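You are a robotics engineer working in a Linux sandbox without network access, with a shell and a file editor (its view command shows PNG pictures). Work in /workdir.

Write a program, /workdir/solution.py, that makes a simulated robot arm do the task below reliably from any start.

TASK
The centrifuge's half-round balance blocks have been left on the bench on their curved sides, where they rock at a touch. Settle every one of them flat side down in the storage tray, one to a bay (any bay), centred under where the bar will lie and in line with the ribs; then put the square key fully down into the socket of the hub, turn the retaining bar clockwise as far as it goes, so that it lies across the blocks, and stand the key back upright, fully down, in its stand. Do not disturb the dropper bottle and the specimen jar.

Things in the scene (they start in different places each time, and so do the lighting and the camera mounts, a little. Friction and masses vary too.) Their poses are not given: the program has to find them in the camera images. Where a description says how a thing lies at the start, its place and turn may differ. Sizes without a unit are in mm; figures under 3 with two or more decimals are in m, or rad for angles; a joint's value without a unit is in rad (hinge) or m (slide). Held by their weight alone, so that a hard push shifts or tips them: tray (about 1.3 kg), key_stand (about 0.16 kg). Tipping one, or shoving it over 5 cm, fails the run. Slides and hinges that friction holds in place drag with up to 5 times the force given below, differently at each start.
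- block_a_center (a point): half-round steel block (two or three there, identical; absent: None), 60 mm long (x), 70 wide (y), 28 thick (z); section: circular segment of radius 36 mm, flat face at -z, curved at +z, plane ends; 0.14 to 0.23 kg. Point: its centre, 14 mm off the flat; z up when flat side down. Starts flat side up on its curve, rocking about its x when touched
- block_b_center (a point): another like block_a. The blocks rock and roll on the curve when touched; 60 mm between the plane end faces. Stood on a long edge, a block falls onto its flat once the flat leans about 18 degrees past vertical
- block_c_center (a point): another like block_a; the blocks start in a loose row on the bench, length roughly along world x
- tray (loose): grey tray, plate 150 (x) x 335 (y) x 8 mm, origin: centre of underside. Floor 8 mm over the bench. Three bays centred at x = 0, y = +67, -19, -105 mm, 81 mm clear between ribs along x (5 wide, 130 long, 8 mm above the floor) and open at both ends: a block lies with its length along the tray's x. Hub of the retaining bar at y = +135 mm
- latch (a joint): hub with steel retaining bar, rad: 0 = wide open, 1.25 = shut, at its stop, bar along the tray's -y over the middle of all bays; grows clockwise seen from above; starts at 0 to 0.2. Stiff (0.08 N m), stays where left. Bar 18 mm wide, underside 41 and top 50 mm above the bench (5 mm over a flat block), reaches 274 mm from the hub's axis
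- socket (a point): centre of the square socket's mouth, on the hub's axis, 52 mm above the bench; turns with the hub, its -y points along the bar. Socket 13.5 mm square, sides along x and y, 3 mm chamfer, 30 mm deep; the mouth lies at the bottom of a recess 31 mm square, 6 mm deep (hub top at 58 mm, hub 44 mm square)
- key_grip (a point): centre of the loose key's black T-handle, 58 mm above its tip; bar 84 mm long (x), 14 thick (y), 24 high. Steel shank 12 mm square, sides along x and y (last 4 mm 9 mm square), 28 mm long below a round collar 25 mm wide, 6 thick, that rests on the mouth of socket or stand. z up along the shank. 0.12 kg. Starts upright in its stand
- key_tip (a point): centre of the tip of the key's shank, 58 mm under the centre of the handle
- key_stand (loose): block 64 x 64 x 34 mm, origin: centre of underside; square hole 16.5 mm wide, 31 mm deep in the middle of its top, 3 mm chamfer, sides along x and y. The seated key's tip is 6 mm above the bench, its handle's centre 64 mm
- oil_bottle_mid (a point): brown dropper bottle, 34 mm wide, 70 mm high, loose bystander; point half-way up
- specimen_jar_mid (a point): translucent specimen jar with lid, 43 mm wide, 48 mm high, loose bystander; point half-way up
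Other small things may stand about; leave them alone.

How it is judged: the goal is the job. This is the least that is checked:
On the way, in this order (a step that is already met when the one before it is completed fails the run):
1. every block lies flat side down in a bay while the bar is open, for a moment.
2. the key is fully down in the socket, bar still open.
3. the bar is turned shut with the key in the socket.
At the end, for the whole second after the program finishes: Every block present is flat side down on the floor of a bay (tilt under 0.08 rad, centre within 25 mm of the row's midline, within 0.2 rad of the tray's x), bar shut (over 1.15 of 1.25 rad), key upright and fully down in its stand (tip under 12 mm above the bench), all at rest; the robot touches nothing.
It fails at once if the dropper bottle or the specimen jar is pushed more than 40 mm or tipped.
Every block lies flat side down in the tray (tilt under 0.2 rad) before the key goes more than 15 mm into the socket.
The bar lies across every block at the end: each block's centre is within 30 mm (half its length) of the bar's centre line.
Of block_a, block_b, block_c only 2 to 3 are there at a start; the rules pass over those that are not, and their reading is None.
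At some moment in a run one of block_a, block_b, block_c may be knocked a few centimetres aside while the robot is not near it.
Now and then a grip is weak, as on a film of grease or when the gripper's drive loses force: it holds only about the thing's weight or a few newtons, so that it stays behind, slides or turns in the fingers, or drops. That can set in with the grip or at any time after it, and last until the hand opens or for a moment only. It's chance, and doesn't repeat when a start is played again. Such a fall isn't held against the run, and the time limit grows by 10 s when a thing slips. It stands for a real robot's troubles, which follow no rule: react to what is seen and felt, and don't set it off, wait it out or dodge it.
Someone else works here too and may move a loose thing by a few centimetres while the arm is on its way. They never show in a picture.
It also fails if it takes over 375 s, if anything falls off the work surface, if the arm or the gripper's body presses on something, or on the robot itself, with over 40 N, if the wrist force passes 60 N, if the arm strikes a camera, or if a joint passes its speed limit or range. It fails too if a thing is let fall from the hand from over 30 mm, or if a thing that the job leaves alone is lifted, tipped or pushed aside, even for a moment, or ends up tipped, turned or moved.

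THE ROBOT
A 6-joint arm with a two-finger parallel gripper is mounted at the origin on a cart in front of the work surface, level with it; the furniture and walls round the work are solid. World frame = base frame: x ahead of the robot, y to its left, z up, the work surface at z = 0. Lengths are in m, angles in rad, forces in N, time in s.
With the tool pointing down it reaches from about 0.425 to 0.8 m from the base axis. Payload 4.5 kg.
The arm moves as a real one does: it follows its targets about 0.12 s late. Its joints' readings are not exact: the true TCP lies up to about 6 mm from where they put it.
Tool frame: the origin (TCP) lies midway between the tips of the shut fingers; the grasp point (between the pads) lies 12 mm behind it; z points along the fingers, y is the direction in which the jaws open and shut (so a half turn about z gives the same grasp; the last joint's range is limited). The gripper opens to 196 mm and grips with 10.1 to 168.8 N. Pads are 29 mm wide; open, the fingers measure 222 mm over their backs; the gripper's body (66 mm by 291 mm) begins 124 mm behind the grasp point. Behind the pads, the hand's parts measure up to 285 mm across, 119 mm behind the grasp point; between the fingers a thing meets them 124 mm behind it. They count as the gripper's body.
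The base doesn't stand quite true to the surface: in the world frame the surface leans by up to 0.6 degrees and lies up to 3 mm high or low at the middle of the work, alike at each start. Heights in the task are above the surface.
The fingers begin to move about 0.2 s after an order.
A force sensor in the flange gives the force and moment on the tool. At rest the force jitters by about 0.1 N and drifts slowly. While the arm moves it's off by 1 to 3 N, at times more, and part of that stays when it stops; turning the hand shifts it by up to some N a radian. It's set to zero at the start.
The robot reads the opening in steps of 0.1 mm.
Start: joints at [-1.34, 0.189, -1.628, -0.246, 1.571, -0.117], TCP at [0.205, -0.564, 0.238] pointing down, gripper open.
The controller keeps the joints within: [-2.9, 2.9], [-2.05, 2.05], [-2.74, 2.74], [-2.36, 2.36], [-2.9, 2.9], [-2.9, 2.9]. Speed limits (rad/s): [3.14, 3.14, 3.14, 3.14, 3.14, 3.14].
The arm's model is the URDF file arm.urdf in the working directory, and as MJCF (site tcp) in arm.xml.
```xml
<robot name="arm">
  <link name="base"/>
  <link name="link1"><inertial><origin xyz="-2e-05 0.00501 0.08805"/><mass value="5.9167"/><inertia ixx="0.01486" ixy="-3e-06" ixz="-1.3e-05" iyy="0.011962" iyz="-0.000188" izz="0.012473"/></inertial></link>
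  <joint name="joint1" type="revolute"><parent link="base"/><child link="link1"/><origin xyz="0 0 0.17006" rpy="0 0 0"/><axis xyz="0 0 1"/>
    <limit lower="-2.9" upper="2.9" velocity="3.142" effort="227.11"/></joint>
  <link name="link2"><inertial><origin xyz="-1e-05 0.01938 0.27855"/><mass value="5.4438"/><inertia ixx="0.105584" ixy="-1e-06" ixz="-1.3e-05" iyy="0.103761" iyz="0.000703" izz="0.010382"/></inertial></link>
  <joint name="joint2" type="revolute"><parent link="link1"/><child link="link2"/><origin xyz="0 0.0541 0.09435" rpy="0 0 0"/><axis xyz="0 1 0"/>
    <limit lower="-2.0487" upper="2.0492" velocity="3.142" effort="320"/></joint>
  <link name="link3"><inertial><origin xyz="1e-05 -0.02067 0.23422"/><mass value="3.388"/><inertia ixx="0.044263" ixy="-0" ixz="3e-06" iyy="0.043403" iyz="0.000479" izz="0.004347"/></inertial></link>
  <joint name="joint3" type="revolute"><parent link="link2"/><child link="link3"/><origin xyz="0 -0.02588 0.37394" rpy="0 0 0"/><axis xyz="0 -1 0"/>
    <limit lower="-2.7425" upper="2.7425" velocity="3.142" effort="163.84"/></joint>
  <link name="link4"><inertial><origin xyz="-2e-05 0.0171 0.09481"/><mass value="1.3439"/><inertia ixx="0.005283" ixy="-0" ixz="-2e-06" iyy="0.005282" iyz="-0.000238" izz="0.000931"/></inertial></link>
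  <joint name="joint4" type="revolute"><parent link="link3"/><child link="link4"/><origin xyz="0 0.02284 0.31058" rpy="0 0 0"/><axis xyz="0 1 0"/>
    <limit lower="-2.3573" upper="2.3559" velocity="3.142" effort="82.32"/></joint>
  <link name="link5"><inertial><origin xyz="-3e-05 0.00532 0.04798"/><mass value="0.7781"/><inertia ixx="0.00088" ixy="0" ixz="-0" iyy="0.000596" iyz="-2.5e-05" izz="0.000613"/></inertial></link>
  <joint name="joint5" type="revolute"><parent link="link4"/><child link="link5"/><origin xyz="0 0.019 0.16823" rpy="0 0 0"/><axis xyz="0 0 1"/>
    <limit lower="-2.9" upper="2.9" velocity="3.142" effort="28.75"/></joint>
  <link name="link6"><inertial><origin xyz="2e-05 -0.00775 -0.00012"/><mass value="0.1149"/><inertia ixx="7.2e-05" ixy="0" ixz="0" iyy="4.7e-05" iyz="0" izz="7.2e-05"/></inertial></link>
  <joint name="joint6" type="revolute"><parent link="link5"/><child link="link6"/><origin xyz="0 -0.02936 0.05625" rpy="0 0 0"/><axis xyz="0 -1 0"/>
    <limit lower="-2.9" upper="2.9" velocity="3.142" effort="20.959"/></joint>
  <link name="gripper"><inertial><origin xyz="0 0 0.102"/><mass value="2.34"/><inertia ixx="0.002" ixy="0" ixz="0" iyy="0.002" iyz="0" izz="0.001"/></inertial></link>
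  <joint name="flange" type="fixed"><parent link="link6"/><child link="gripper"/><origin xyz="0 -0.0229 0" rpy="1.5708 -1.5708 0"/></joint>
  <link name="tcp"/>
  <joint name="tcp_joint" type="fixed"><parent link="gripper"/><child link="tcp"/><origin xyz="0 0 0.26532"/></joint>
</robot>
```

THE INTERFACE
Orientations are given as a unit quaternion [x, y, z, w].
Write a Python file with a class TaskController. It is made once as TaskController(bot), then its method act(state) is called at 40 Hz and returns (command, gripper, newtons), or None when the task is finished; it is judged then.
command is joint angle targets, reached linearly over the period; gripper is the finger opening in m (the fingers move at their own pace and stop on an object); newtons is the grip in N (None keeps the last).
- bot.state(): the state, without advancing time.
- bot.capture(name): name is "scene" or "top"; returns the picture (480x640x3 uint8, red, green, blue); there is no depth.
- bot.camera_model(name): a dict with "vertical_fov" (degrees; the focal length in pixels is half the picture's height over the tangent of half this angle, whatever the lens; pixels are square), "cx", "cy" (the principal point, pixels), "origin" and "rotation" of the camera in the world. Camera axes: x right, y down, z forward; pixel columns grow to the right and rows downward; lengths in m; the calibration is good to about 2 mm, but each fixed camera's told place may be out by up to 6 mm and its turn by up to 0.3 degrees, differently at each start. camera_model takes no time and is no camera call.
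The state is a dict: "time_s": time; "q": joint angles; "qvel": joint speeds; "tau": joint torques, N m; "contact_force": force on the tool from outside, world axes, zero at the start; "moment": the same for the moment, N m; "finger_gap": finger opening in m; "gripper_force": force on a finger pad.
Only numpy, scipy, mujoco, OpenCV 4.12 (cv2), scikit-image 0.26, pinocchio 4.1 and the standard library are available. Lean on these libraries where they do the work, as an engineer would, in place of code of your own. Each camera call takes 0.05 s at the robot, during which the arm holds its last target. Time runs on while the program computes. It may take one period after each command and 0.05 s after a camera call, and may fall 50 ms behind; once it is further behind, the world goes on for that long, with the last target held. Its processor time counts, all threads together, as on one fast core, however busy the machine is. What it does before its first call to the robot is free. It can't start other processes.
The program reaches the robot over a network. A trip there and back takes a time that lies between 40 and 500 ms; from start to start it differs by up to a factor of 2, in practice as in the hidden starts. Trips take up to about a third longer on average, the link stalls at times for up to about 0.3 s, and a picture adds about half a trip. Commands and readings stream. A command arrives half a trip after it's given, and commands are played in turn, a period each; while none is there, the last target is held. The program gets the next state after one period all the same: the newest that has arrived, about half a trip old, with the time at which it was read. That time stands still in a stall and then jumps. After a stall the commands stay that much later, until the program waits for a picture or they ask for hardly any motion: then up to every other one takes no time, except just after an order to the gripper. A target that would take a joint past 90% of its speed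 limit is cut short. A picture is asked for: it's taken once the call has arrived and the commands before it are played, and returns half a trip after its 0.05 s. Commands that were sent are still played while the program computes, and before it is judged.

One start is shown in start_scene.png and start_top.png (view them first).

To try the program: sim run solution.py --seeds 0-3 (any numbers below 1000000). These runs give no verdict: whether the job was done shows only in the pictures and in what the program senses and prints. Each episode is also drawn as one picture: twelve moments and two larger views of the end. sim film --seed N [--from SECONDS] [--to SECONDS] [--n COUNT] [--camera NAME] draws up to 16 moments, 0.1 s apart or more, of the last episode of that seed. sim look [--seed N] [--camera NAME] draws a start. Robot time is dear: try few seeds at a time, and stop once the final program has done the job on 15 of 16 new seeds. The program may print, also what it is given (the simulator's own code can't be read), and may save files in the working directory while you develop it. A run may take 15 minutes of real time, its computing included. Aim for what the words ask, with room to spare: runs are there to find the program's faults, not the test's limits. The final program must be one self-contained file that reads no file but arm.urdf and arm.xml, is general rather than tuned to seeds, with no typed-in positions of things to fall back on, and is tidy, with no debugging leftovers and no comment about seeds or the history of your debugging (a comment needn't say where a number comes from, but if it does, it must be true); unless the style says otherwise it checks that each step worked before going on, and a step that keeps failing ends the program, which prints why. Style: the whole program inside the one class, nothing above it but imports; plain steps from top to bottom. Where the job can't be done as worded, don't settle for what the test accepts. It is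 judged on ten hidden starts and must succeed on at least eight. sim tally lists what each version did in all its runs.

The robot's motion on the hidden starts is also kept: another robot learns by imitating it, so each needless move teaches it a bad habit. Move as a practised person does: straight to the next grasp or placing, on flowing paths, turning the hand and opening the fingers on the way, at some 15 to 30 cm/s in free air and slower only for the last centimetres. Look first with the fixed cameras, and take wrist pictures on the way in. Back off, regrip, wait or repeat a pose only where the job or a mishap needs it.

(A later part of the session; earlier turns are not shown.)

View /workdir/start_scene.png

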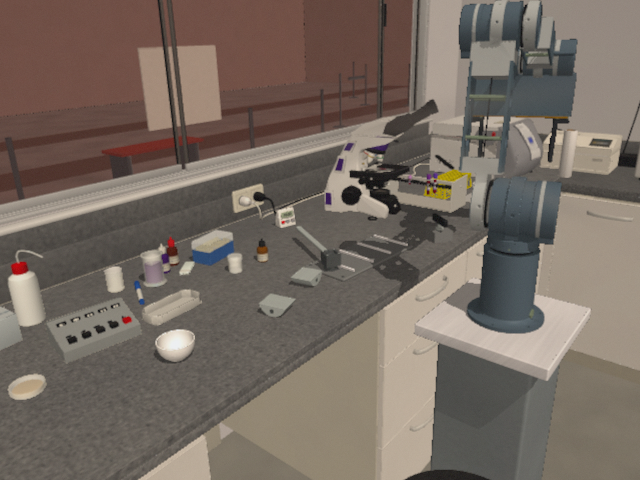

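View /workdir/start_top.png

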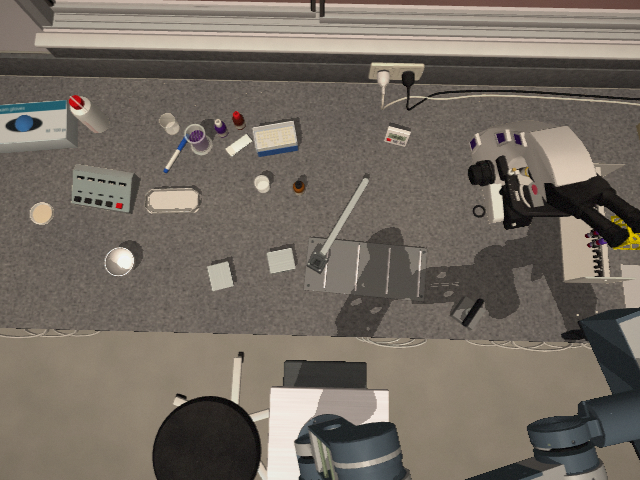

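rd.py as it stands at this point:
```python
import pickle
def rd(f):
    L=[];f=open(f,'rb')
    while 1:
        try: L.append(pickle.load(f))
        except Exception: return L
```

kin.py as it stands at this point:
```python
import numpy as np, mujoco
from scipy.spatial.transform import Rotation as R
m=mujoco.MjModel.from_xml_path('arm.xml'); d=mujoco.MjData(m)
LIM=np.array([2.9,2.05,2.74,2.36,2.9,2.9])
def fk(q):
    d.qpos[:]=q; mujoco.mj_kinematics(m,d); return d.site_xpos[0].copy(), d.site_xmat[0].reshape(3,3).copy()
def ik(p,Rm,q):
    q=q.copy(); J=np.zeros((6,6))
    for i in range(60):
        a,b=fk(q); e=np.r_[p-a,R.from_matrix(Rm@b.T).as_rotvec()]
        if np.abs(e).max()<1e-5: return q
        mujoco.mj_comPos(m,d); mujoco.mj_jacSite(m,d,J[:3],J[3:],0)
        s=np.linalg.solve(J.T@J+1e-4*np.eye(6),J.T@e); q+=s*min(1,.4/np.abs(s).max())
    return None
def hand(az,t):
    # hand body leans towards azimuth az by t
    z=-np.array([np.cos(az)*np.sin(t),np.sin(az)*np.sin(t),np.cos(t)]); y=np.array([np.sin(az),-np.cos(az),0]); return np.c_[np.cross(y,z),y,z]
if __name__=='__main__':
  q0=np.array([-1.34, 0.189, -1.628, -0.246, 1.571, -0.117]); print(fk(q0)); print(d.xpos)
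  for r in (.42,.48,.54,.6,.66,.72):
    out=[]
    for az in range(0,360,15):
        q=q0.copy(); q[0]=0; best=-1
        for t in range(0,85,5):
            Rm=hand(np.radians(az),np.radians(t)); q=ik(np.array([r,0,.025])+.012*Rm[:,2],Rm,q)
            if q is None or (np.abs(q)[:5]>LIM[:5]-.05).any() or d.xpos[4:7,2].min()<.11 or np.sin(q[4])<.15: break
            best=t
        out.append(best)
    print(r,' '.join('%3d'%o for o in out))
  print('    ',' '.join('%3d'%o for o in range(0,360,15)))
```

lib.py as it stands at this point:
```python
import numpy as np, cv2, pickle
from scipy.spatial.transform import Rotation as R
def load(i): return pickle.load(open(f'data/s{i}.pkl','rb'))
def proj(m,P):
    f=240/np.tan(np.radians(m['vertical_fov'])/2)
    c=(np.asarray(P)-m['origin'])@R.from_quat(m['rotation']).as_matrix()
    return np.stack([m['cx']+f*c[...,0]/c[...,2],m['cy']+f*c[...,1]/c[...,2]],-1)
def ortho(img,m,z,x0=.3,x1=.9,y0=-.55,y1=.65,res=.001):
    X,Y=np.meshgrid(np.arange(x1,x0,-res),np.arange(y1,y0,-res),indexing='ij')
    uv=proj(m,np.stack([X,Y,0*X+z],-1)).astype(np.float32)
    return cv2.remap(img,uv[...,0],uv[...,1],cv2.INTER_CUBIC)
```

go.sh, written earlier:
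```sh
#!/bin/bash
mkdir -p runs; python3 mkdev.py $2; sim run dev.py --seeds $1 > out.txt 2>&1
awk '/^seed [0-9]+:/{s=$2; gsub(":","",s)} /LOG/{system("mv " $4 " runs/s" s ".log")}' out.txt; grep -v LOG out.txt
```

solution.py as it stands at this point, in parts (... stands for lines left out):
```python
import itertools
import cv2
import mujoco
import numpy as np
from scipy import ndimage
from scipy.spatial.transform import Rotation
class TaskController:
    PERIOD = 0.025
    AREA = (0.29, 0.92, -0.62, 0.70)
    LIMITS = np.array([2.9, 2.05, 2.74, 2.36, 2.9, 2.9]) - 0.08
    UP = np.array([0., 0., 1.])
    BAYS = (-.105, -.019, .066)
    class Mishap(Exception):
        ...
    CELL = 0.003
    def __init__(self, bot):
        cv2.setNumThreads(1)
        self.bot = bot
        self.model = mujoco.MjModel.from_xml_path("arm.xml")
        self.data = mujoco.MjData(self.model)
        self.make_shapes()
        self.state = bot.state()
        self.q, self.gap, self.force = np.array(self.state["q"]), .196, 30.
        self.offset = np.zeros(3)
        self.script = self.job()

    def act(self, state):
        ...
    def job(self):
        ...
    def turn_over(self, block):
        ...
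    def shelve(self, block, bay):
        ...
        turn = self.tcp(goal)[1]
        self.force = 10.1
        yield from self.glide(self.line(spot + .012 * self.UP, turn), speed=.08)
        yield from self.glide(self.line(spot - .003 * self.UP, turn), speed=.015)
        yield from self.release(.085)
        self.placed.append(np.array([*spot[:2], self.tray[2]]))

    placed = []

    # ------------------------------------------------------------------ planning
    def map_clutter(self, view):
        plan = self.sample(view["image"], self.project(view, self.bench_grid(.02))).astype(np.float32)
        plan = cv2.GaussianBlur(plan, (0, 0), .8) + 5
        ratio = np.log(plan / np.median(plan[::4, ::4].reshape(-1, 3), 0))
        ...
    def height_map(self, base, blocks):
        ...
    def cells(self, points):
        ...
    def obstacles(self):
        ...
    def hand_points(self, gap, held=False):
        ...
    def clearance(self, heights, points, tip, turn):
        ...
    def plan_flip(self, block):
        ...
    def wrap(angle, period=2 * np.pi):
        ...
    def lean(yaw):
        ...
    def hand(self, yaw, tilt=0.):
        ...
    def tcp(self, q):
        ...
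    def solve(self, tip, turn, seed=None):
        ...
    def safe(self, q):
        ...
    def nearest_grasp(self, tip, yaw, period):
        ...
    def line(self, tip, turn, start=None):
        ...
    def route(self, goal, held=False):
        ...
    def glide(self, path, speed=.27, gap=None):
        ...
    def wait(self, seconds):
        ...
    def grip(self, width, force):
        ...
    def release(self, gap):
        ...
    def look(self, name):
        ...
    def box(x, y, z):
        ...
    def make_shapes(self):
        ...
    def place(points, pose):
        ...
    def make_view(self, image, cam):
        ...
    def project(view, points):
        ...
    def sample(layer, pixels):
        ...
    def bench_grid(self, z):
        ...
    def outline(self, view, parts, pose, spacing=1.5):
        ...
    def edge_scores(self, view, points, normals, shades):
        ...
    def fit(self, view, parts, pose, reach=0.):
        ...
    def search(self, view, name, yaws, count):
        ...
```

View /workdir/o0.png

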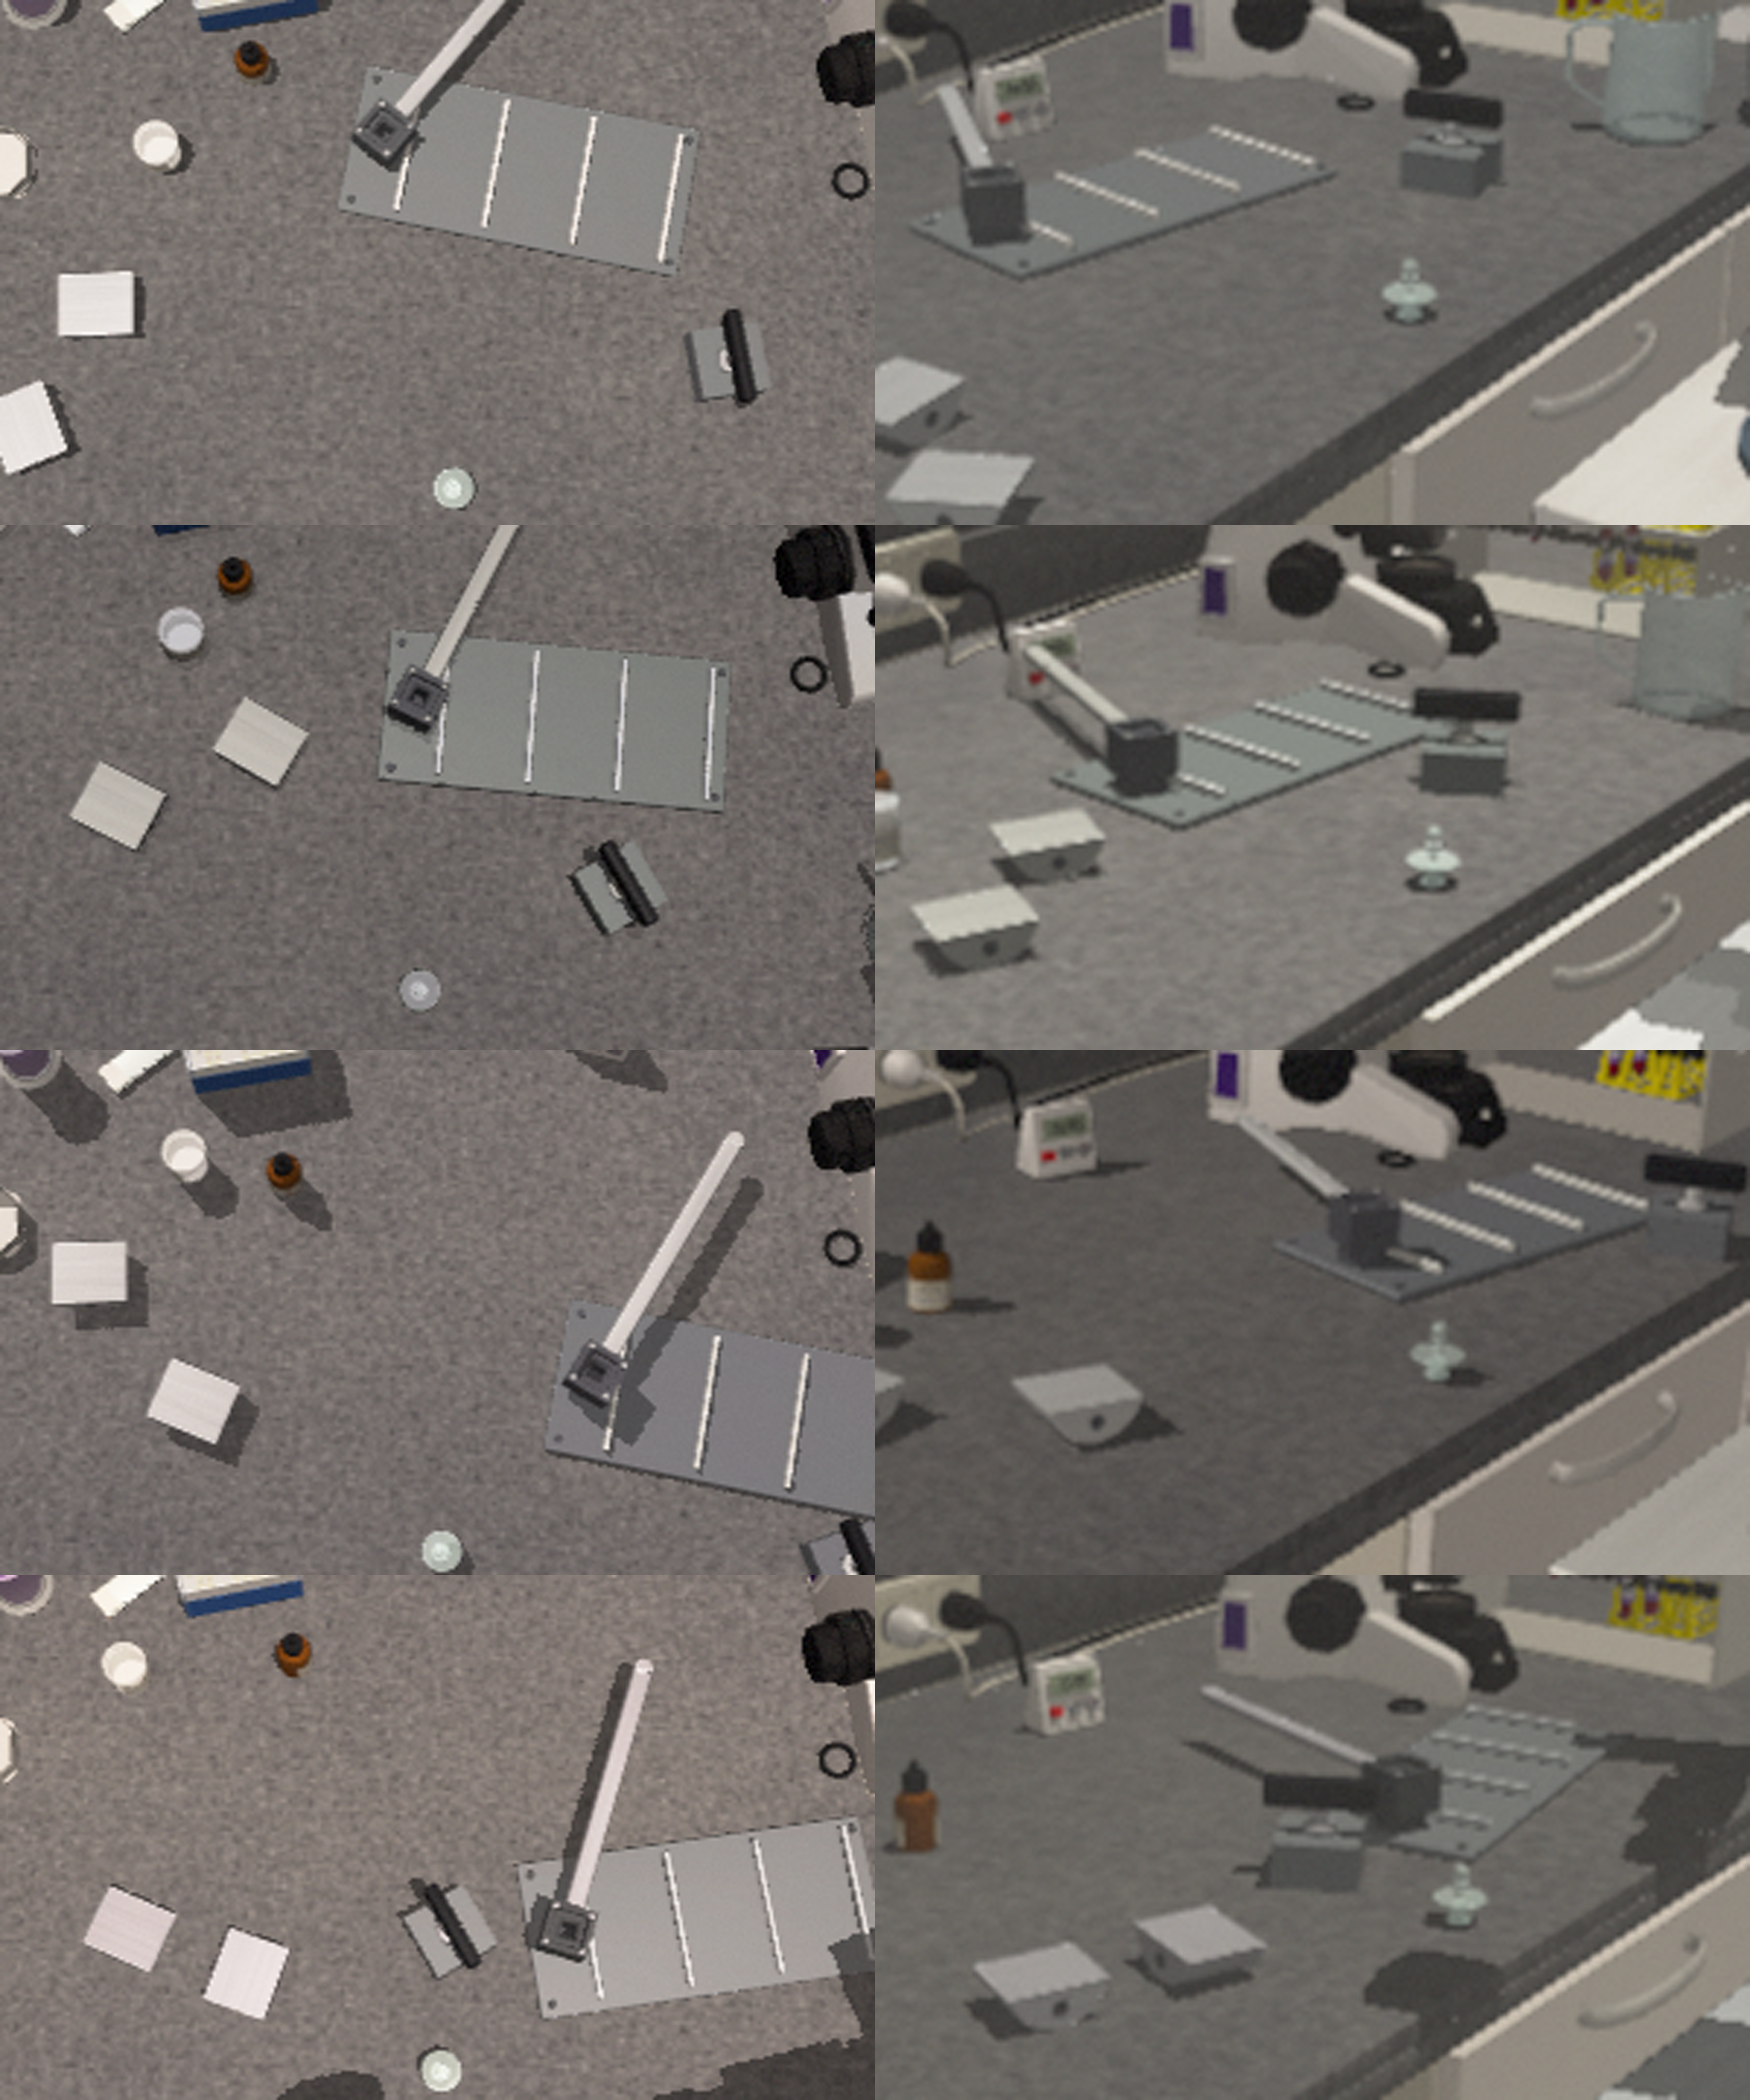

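```bash
cd /workdir; sed -i 's/^    placed = \[\]$//; s/        self.offset = np.zeros(3)/        self.offset = np.zeros(3); self.placed = []/' solution.py; ./go.sh 0,13 | sed -e "s/'hover.*'site/site/" | grep -v route
```

```text
seed 0: ran (39.49 s, 0.52 s of it while the program computed)
  peaks (forces smoothed over 0.04 s; joint_speed as a share of its limit): {'wrist_N': 14.19, 'joint_speed': 0.57}
  printed:
    0.0 p2 {site': array([0.523, 0.231, 6.671]), 'tilts': array([55., 65.])}
    11.1 p6 flipped (array([0.5343, 0.2295, 6.7048]), np.float64(0.5646452783875178), np.float64(1.0)) [0.5228 0.2313 6.6714]
    18.5 p8 {site': array([0.407, 0.373, 7.206]), 'tilts': array([48., 68.])}
    27.8 p12 flipped (array([0.427 , 0.3685, 7.2228]), np.float64(0.5949416854711356), np.float64(1.0)) [0.4068 0.3728 7.206 ]
seed 13: stopped at 1.03 s: the program stopped with an error, or used up its computing time (1.03 s, 0.53 s of it while the program computed)
  peaks (forces smoothed over 0.04 s; joint_speed as a share of its limit): {'wrist_N': 0.03, 'joint_speed': 0.0}
  printed:
    Traceback (most recent call last):
      File "/workdir/dev.py", line 469, in act
        r=super().act(st); s.bot.put('st',st,r); return r
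      File "/workdir/dev.py", line 34, in act
        if next(self.script, "done") == "done":
           ~~~~^^^^^^^^^^^^^^^^^^^^^
      File "/workdir/dev.py", line 50, in job
        block = yield from self.turn_over(block)
                ^^^^^^^^^^^^^^^^^^^^^^^^^^^^^^^^
      File "/workdir/dev.py", line 58, in turn_over
        plan = self.plan_flip(block)
      File "/workdir/dev.py", line 193, in plan_flip
        raise self.Mishap("no room to turn a block over")
    program.Base.Mishap: no room to turn a block over
seed 0 drawn, picture: /workdir/pics/film_41_0.png
2 run
```

View /workdir/pics/film_41_0.png

```bash
cd /workdir; cat > pl.py <<'E'
import sys; from rd import *; from kin import *
np.set_printoptions(precision=2,suppress=True,linewidth=220)
L=rd(f'runs/s{sys.argv[1]}.log'); a,b,k=float(sys.argv[2]),float(sys.argv[3]),int(sys.argv[4])
for i,r in enumerate(L):
    if r[0]=='pic':
        if a<r[4]['time_s']<b: print('pic',r[1])
        continue
    st,c=r[1],r[2]
    if c is None or i%k or not a<st['time_s']<b: continue
    P,M=fk(st['q'])
    print('%.2f'%st['time_s'],np.round(fk(c[0])[0]*1e3,1),np.round(P*1e3,1),'%.1f'%np.degrees(np.arctan2(M[1,1],M[0,1])),np.round(st['contact_force'],1),st['moment'],'%.0f %.0f | %.1f %.1f'%(c[1]*1e3,c[2],st['finger_gap']*1e3,st['gripper_force']))
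E
python3 pl.py 0 5.5 18.5 5
python3 - <<'E'
from rd import *; from lib import *
P=[r for r in rd('runs/s0.log') if r[0]=='pic']
T=[cv2.resize(r[2][110:350,130:500],None,fx=1.6,fy=1.6,interpolation=cv2.INTER_CUBIC) for r in P if r[1]=='top'][1:]
S=[cv2.resize(r[2][140:340,180:488],(592,384),interpolation=cv2.INTER_CUBIC) for r in P if r[1]=='scene'][1:]
A=T+S+[T[0]*0]
cv2.imwrite('o0.png',np.vstack([np.hstack(A[j:j+3]) for j in range(0,15,3)])[...,::-1])
E
```

View /workdir/o0.png

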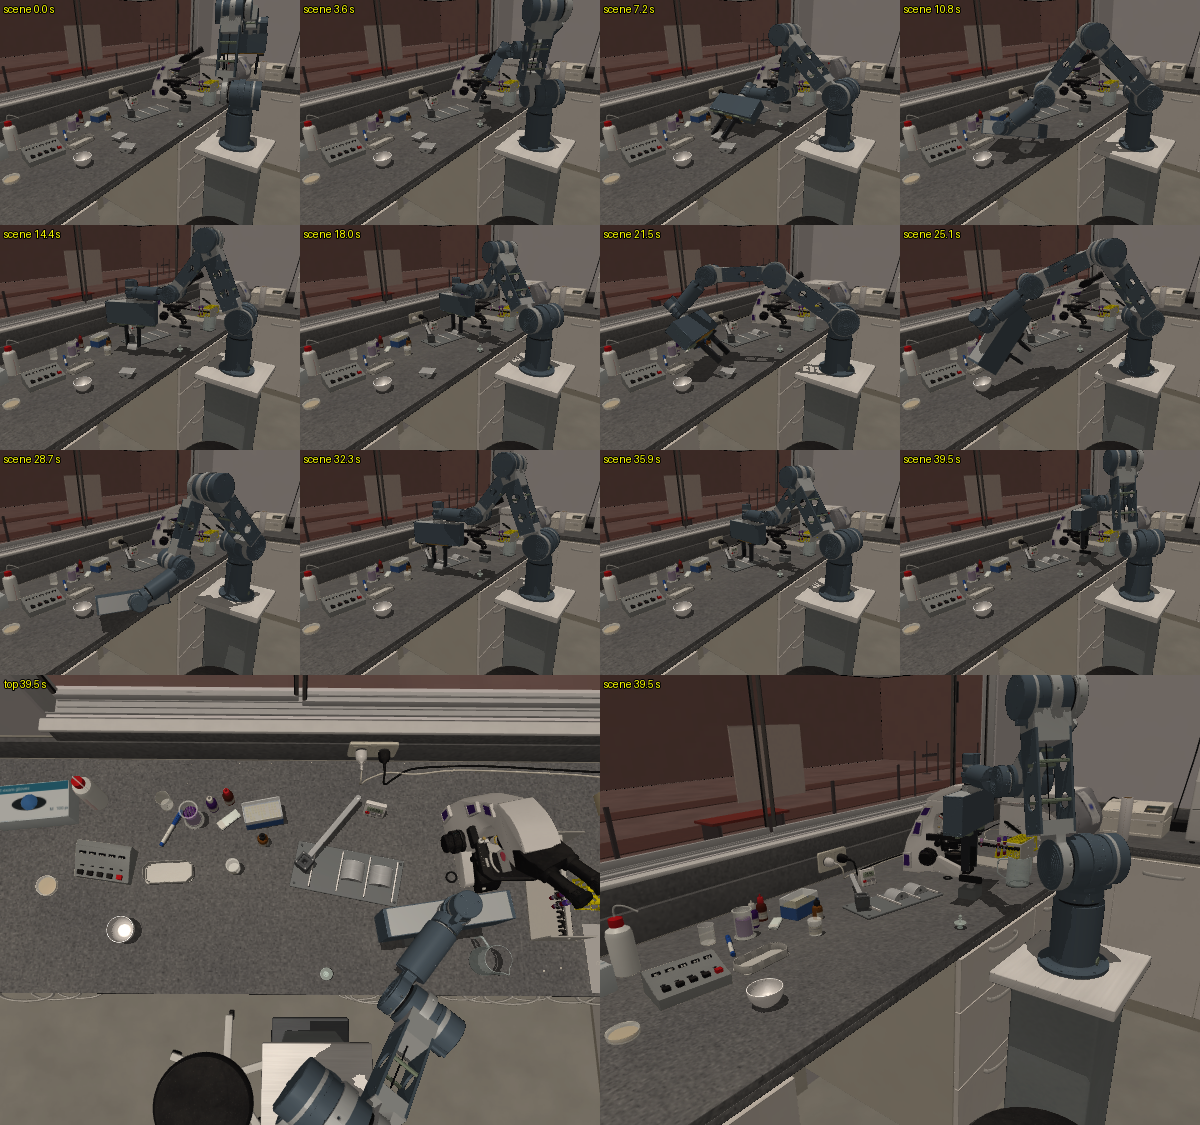

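```text
pic scene
5.64 [523.2 301.   74.4] [523.2 300.6  75.4] 2.2 [ -5.5 -11.3  -5.2] [-2.55 -0.05  0.27] 100 30 | 100.0 0.0
5.78 [523.2 303.2  66.8] [523.2 300.7  75.4] 2.2 [ -5.5 -11.4  -4.6] [-2.54 -0.05  0.27] 100 30 | 100.0 0.0
5.91 [523.  306.6  54.9] [523.3 300.9  74.9] 2.3 [ -5.5 -11.6  -4.4] [-2.5  -0.04  0.29] 100 30 | 100.0 0.0
6.03 [522.9 310.1  42.9] [523.9 302.2  70.8] 2.3 [ -5.1 -10.9  -3.1] [-2.45 -0.05  0.23] 100 30 | 100.0 0.0
6.14 [522.8 313.6  30.9] [523.9 304.8  61.5] 2.3 [ -5.8 -11.   -4.4] [-2.54 -0.05  0.27] 100 30 | 100.0 0.0
6.28 [522.6 316.4  21.2] [523.6 308.3  49.3] 2.3 [ -6.  -11.1  -4.5] [-2.53 -0.06  0.25] 100 30 | 100.0 0.0
6.40 [522.5 317.1  18.9] [522.8 311.8  36.9] 2.3 [ -5.7 -11.2  -5.5] [-2.56 -0.07  0.25] 100 30 | 100.0 0.0
6.51 [522.5 317.1  18.9] [522.5 314.6  27. ] 2.3 [ -6.8 -11.4  -5.8] [-2.59 -0.06  0.26] 48 30 | 100.0 0.0
6.65 [522.5 317.1  18.9] [522.2 316.7  19.8] 2.3 [ -5.2 -10.9  -6. ] [-2.61 -0.05  0.28] 48 30 | 100.0 0.0
6.78 [522.5 317.1  18.9] [522.5 317.   19. ] 2.3 [ -5.3 -11.1  -4.9] [-2.53 -0.05  0.26] 48 30 | 100.0 0.0
6.89 [522.5 317.1  18.9] [522.6 317.1  19.1] 2.2 [ -5.2 -11.1  -4.4] [-2.53 -0.06  0.25] 48 30 | 92.5 0.0
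7.03 [522.5 317.1  18.9] [522.6 317.1  19. ] 2.2 [ -5.5 -10.6  -4.8] [-2.5  -0.03  0.31] 48 30 | 65.1 0.1
7.15 [522.6 317.   19.4] [522.6 317.1  19. ] 2.2 [ -5.9 -11.3  -4.8] [-2.51 -0.03  0.31] 48 30 | 59.9 30.0
7.25 [523.1 316.1  23.6] [522.6 317.1  19. ] 2.2 [ -6.2 -11.4  -4.4] [-2.47  0.01  0.39] 48 30 | 59.9 30.0
7.40 [524.4 313.1  32.3] [522.6 317.1  19. ] 2.2 [ -5.1 -10.8  -6.3] [-2.87 -0.14  0.2 ] 48 30 | 59.9 30.0
7.53 [525.3 307.8  41.1] [522.2 316.4  20.8] 2.4 [ -5.4 -10.7  -8.3] [-3.09 -0.09  0.3 ] 48 30 | 59.9 30.0
7.62 [526.  300.7  47.4] [522.9 315.1  24.9] 2.6 [ -6.6 -11.2 -10.1] [-3.12 -0.11  0.34] 48 30 | 59.9 30.0
7.76 [526.6 292.   52.4] [524.5 311.4  33.5] 3.3 [ -6.3 -11.2  -6.9] [-2.89 -0.22  0.3 ] 48 30 | 59.9 30.0
7.90 [526.9 281.2  56.7] [525.8 305.   41.7] 4.2 [ -6.  -11.4  -5.6] [-2.6  -0.38  0.31] 48 30 | 59.9 30.0
8.03 [527.4 268.8  60.3] [526.6 297.5  47.4] 4.7 [ -5.8 -13.3  -6.3] [-2.27 -0.57  0.31] 48 30 | 59.9 30.0
8.15 [528.1 255.9  62.9] [527.  287.9  51.9] 4.7 [ -6.6 -14.8  -3.8] [-1.8  -0.75  0.32] 48 30 | 59.9 30.0
8.27 [529.4 243.   64.1] [527.5 277.3  56.8] 4.2 [ -4.1 -13.9  -1.9] [-1.19 -0.87  0.3 ] 48 30 | 59.9 30.0
8.39 [531.2 230.3  64. ] [527.8 264.8  60.6] 3.4 [ -4.2 -14.5   1.1] [-0.53 -0.91  0.28] 48 30 | 59.9 30.0
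8.53 [533.6 218.   62.5] [528.2 250.8  62.7] 2.9 [ -4.2 -12.3   0.6] [ 0.21 -0.82  0.25] 48 30 | 59.9 30.0
8.65 [536.4 206.5  58.7] [529.3 237.7  63.4] 3.4 [ -3.5 -15.7   1.1] [ 0.87 -0.6   0.2 ] 48 30 | 59.9 30.0
8.78 [538.7 197.5  52.2] [531.7 225.2  63. ] 5.4 [  0.3 -11.9   4. ] [ 1.48 -0.38  0.22] 48 30 | 59.9 30.0
8.90 [539.1 192.9  46.6] [534.2 213.1  60.5] 9.1 [ -3.6 -12.8   3.9] [1.89 0.16 0.05] 48 30 | 59.9 30.0
9.03 [539.  191.6  44.3] [537.1 202.7  55.1] 14.2 [ -4.4 -12.    5. ] [ 2.22  0.65 -0.06] 48 30 | 59.9 30.0
9.16 [539.  191.6  44.1] [537.8 195.5  48.1] 19.2 [ -4.9 -12.    2.7] [ 2.46  1.12 -0.23] 48 10 | 59.9 30.0
9.28 [538.7 192.2  43.4] [537.6 192.7  44.5] 21.4 [ -5.1 -12.1   3.5] [ 2.45  1.25 -0.26] 48 10 | 59.9 30.0
9.38 [537.7 194.6  41. ] [538.4 192.1  44.2] 22.0 [ -3.9 -12.    4.1] [ 2.37  1.22 -0.16] 48 10 | 60.0 10.1
9.53 [536.4 197.9  37.6] [539.1 192.2  44.2] 22.2 [ -3.5 -12.3   4.5] [ 2.27  1.17 -0.12] 48 10 | 60.0 10.1
9.64 [535.  201.3  34.1] [538.4 193.2  42.5] 22.2 [ -4.3 -12.8   3.7] [ 2.47  1.33 -0.31] 48 10 | 59.9 10.1
9.78 [533.7 204.6  30.6] [537.6 195.6  40.2] 22.3 [ -3.8 -12.8   4.9] [ 2.28  1.16 -0.13] 48 10 | 59.9 10.1
9.90 [532.3 207.9  27.2] [536.1 198.9  36.6] 22.3 [ -4.3 -12.2   4.4] [ 2.32  1.2  -0.14] 48 10 | 59.9 10.1
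10.02 [531.  211.2  23.7] [534.8 202.   33.3] 22.3 [ -4.4 -12.3   4.1] [ 2.32  1.19 -0.14] 48 10 | 59.9 10.1
10.14 [529.9 213.8  21.1] [534.5 205.6  31.1] 22.3 [ -6.1 -13.4  15.2] [-0.55  0.33 -0.92] 48 10 | 59.9 10.1
10.28 [529.5 214.7  20.2] [533.7 209.5  28.2] 22.4 [ -7.4 -12.6  17. ] [-0.63  0.3  -0.88] 48 10 | 59.9 10.1
10.39 [529.5 214.7  20.1] [532.6 212.8  25.2] 22.4 [ -6.  -10.2  14.7] [-0.14  0.3  -0.52] 100 10 | 59.9 10.1
10.51 [529.5 214.7  20.1] [531.7 214.9  23.1] 22.4 [ -4.8 -10.1  13.8] [ 0.31  0.3  -0.17] 100 10 | 59.9 10.1
10.65 [529.5 214.7  20.1] [531.3 215.7  22.2] 22.4 [ -4.5 -10.1  13.8] [ 0.36  0.32 -0.12] 100 10 | 59.9 10.1
10.77 [529.5 214.7  20.1] [531.1 215.7  21.9] 22.4 [ -2.7 -12.9   8.9] [ 1.6   0.83 -0.  ] 100 10 | 60.8 0.0
10.90 [529.5 214.7  20.1] [530.  215.4  20.6] 22.3 [ -3.6 -12.1   7.1] [ 1.81  0.97 -0.16] 100 10 | 84.0 0.0
11.03 [529.5 214.7  20.1] [529.8 215.3  20.4] 22.3 [ -3.7 -12.2   7. ] [ 1.81  0.98 -0.14] 100 10 | 98.8 0.0
pic top
pic scene
11.10 [529.5 214.7  20.1] [529.7 215.2  20.3] 22.3 [ -3.6 -12.8   6.7] [ 1.81  0.97 -0.13] 100 10 | 99.7 0.0
11.82 [529.5 214.8  19.8] [529.5 214.7  20.1] 22.2 [ -3.5 -12.2   7. ] [ 1.82  0.98 -0.15] 100 10 | 100.0 0.0
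11.97 [529.6 215.2  18.7] [529.4 214.6  20. ] 22.2 [ -3.6 -11.8   6.7] [ 1.81  0.96 -0.12] 100 10 | 100.0 0.0
12.08 [529.8 216.3  17.2] [528.7 214.1  18.7] 22.2 [ -4.1 -12.6   5.7] [ 1.88  1.03 -0.2 ] 100 10 | 100.0 0.0
12.19 [530.2 217.9  15. ] [528.5 214.2  17.7] 22.1 [ -4.  -12.1   5. ] [ 1.91  1.01 -0.14] 100 10 | 100.0 0.0
12.33 [531.  220.7  12.9] [528.5 214.9  15.8] 22.0 [ -3.5 -11.4   6.3] [ 1.72  0.94 -0.09] 100 10 | 100.0 0.0
12.45 [531.9 223.7  11.2] [528.6 215.8  13.8] 22.0 [ -5.2 -12.3   6.2] [ 1.5   0.86 -0.09] 100 10 | 100.0 0.0
12.58 [532.7 226.6   9.7] [529.1 217.9  11.3] 22.3 [ -3.3 -13.1   4.8] [ 1.03  0.7  -0.03] 100 10 | 100.0 0.0
12.70 [533.8 228.9   9.8] [530.1 220.7   9.7] 22.8 [ -3.3 -15.9   4.3] [0.59 0.54 0.02] 100 10 | 100.0 0.0
12.83 [534.2 229.5  10. ] [531.1 224.1   8. ] 23.5 [ -3.6 -15.5   3.6] [0.08 0.33 0.08] 100 10 | 100.0 0.0
12.97 [534.2 229.5  10. ] [532.6 226.9   7.8] 23.9 [ -1.3 -18.    1.9] [-0.49  0.11  0.12] 48 30 | 100.0 0.0
13.08 [534.2 229.5  10. ] [534.2 228.1   9. ] 24.0 [ -1.1 -16.8   0.8] [-0.62  0.02  0.13] 48 30 | 100.0 0.0
13.18 [534.2 229.5  10. ] [534.2 228.8   9.2] 24.1 [ -2.6 -15.6  -0.1] [-0.58  0.09  0.14] 48 30 | 100.0 0.0
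13.32 [534.2 229.5  10. ] [534.  229.5   9.5] 24.2 [ -2.7 -15.8  -0.5] [-0.53  0.09  0.15] 48 30 | 96.3 0.0
13.46 [534.2 229.5  10. ] [533.9 229.7   9.7] 24.2 [ -3.4 -16.2  -0.9] [-0.68  0.12  0.15] 48 30 | 70.6 0.0
13.57 [534.3 229.4  10.2] [533.9 229.6   9.7] 24.2 [ -3.3 -15.   -1.8] [-0.48  0.1   0.14] 48 30 | 59.9 30.0
13.71 [535.3 226.   14.5] [533.9 229.6   9.7] 24.2 [ -2.8 -15.4  -1.5] [-0.49  0.08  0.13] 48 30 | 59.9 30.0
13.82 [539.3 211.3  25.6] [533.9 229.4   9.8] 24.2 [ -2.9 -15.2  -2.5] [-0.51  0.09  0.14] 48 30 | 59.9 30.0
13.96 [546.1 184.4  37.7] [534.  227.7  11.7] 24.0 [ -4.3 -14.   -2.4] [-0.35  0.13  0.14] 48 30 | 59.9 30.0
14.08 [554.  152.9  45.6] [536.3 218.8  19.4] 23.3 [ -3.6 -12.2  -1.8] [-0.25  0.2   0.13] 48 30 | 59.9 30.0
14.21 [562.  120.6  50.8] [542.7 198.1  31.8] 21.5 [ -2.3 -13.2  -1.2] [-0.32  0.13  0.14] 48 30 | 59.9 30.0
14.32 [570.2  88.1  54.5] [549.4 173.1  40.8] 19.5 [ -3.7 -13.9  -0.9] [-0.46  0.11  0.13] 48 30 | 59.9 30.0
14.46 [578.3  55.5  57.3] [558.3 137.2  48.5] 16.5 [ -3.5 -14.9  -2.4] [-0.51  0.13  0.15] 48 30 | 59.9 30.0
14.58 [586.5  22.8  59.3] [566.3 104.8  53. ] 13.8 [ -2.9 -14.2  -3.4] [-0.49  0.13  0.13] 48 30 | 59.9 30.0
14.68 [594.6  -9.9  60.5] [572.2  81.   55.4] 11.8 [ -4.1 -14.4  -2.4] [-0.48  0.13  0.13] 48 30 | 59.9 30.0
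14.83 [602.8 -42.6  61.2] [582.9  39.6  59.8] 8.4 [ -6.  -13.9  -2.9] [-0.49  0.15  0.14] 48 30 | 59.9 30.0
14.95 [610.9 -75.3  61.2] [590.5   9.1  61.5] 5.9 [ -5.7 -14.8  -2.5] [-0.49  0.21  0.13] 48 30 | 59.9 30.0
15.09 [ 619.1 -108.1   60.5] [599.7 -28.   62.6] 2.8 [ -6.4 -12.6  -1.8] [-0.46  0.2   0.15] 48 30 | 59.9 30.0
15.22 [ 627.2 -140.7   58.7] [607.6 -60.   63. ] 0.1 [ -5.1 -13.5  -2.8] [-0.46  0.2   0.14] 48 30 | 59.9 30.0
15.33 [ 634.6 -171.    54.8] [614.9 -89.3  62.7] -2.3 [ -6.8 -12.8  -3.7] [-0.43  0.22  0.14] 48 30 | 59.9 30.0
15.46 [ 639.1 -190.4   50.3] [ 623.  -121.9   61.6] -4.9 [ -5.3 -12.1  -0.8] [-0.46  0.22  0.15] 48 30 | 59.9 30.0
15.58 [ 640.4 -196.2   48.2] [ 630.9 -153.8   59. ] -7.5 [ -6.  -15.8  -1.8] [-0.56  0.17  0.13] 48 30 | 59.9 30.0
pic top
pic scene
16.36 [ 640.5 -196.5   45.6] [ 640.5 -196.2   48. ] -11.1 [ -6.6 -12.6  -1.8] [-0.43  0.25  0.13] 48 10 | 59.9 30.0
16.48 [ 640.5 -196.5   36. ] [ 640.4 -196.3   48. ] -11.1 [ -6.9 -12.4  -2. ] [-0.44  0.23  0.13] 48 10 | 59.9 10.1
16.62 [ 640.5 -196.5   30.1] [ 640.4 -196.4   47.6] -11.1 [ -7.  -12.9  -1.6] [-0.42  0.27  0.13] 48 10 | 59.9 10.1
16.73 [ 640.5 -196.5   30. ] [ 641.4 -196.9   45.7] -11.1 [ -6.4 -12.3  -0.6] [-0.47  0.19  0.14] 48 10 | 59.9 10.1
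16.86 [ 640.5 -196.5   29.4] [ 640.8 -196.7   36.1] -11.1 [ -6.  -13.8  -2.1] [-0.43  0.24  0.13] 48 10 | 59.9 10.1
16.97 [ 640.5 -196.5   27.9] [ 640.1 -196.4   30.6] -11.1 [ -7.2 -13.9  -3.3] [-0.44  0.26  0.14] 48 10 | 59.9 10.1
17.11 [ 640.5 -196.5   26.1] [ 640.6 -196.6   30. ] -11.1 [ -6.7 -13.2  -1.1] [-0.43  0.23  0.12] 48 10 | 59.9 10.1
17.23 [ 640.5 -196.5   24.2] [ 640.7 -196.6   29.6] -11.1 [ -6.6 -13.7  -1.6] [-0.45  0.24  0.14] 48 10 | 59.9 10.1
17.33 [ 640.5 -196.5   22.3] [ 640.6 -196.6   28.3] -11.1 [ -6.7 -13.4  -2. ] [-0.44  0.24  0.12] 48 10 | 59.9 10.1
17.45 [ 640.5 -196.5   20.4] [ 640.6 -196.6   26.6] -11.1 [ -7.  -13.6  -1.9] [-0.45  0.23  0.15] 48 10 | 59.9 10.1
17.61 [ 640.5 -196.5   18.6] [ 640.5 -196.5   24.1] -11.1 [ -7.  -12.7  -2.1] [-0.45  0.22  0.15] 48 10 | 59.9 10.1
17.73 [ 640.5 -196.5   16.7] [ 640.5 -196.5   22.2] -11.1 [ -7.  -13.   -2.3] [-0.43  0.24  0.14] 48 10 | 59.9 10.1
17.85 [ 640.5 -196.5   15.4] [ 640.5 -196.5   20.5] -11.1 [ -6.7 -12.7  -2.4] [-0.44  0.24  0.14] 48 10 | 59.9 10.1
17.99 [ 640.5 -196.5   15. ] [ 640.5 -196.5   18.4] -11.1 [ -6.7 -12.9  -1.6] [-0.44  0.22  0.15] 48 10 | 59.9 10.1
18.10 [ 640.5 -196.5   15. ] [ 640.5 -196.5   16.8] -11.1 [ -6.9 -13.4  -0.6] [-0.45  0.31  0.15] 85 10 | 59.9 10.1
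18.22 [ 640.5 -196.5   15. ] [ 641.3 -196.9   16.8] -11.1 [ -9.4 -12.5   9.2] [0.02 1.28 0.13] 85 10 | 59.9 10.1
18.35 [ 640.5 -196.5   15. ] [ 641.7 -197.1   16.8] -11.1 [ -9.9 -12.2  10.5] [0.04 1.49 0.12] 85 10 | 59.9 10.1
18.48 [ 640.5 -196.5   15. ] [ 641.7 -197.1   16.8] -11.1 [ -5.9 -13.5   2.8] [-0.45  0.14  0.15] 85 10 | 60.2 0.0
```

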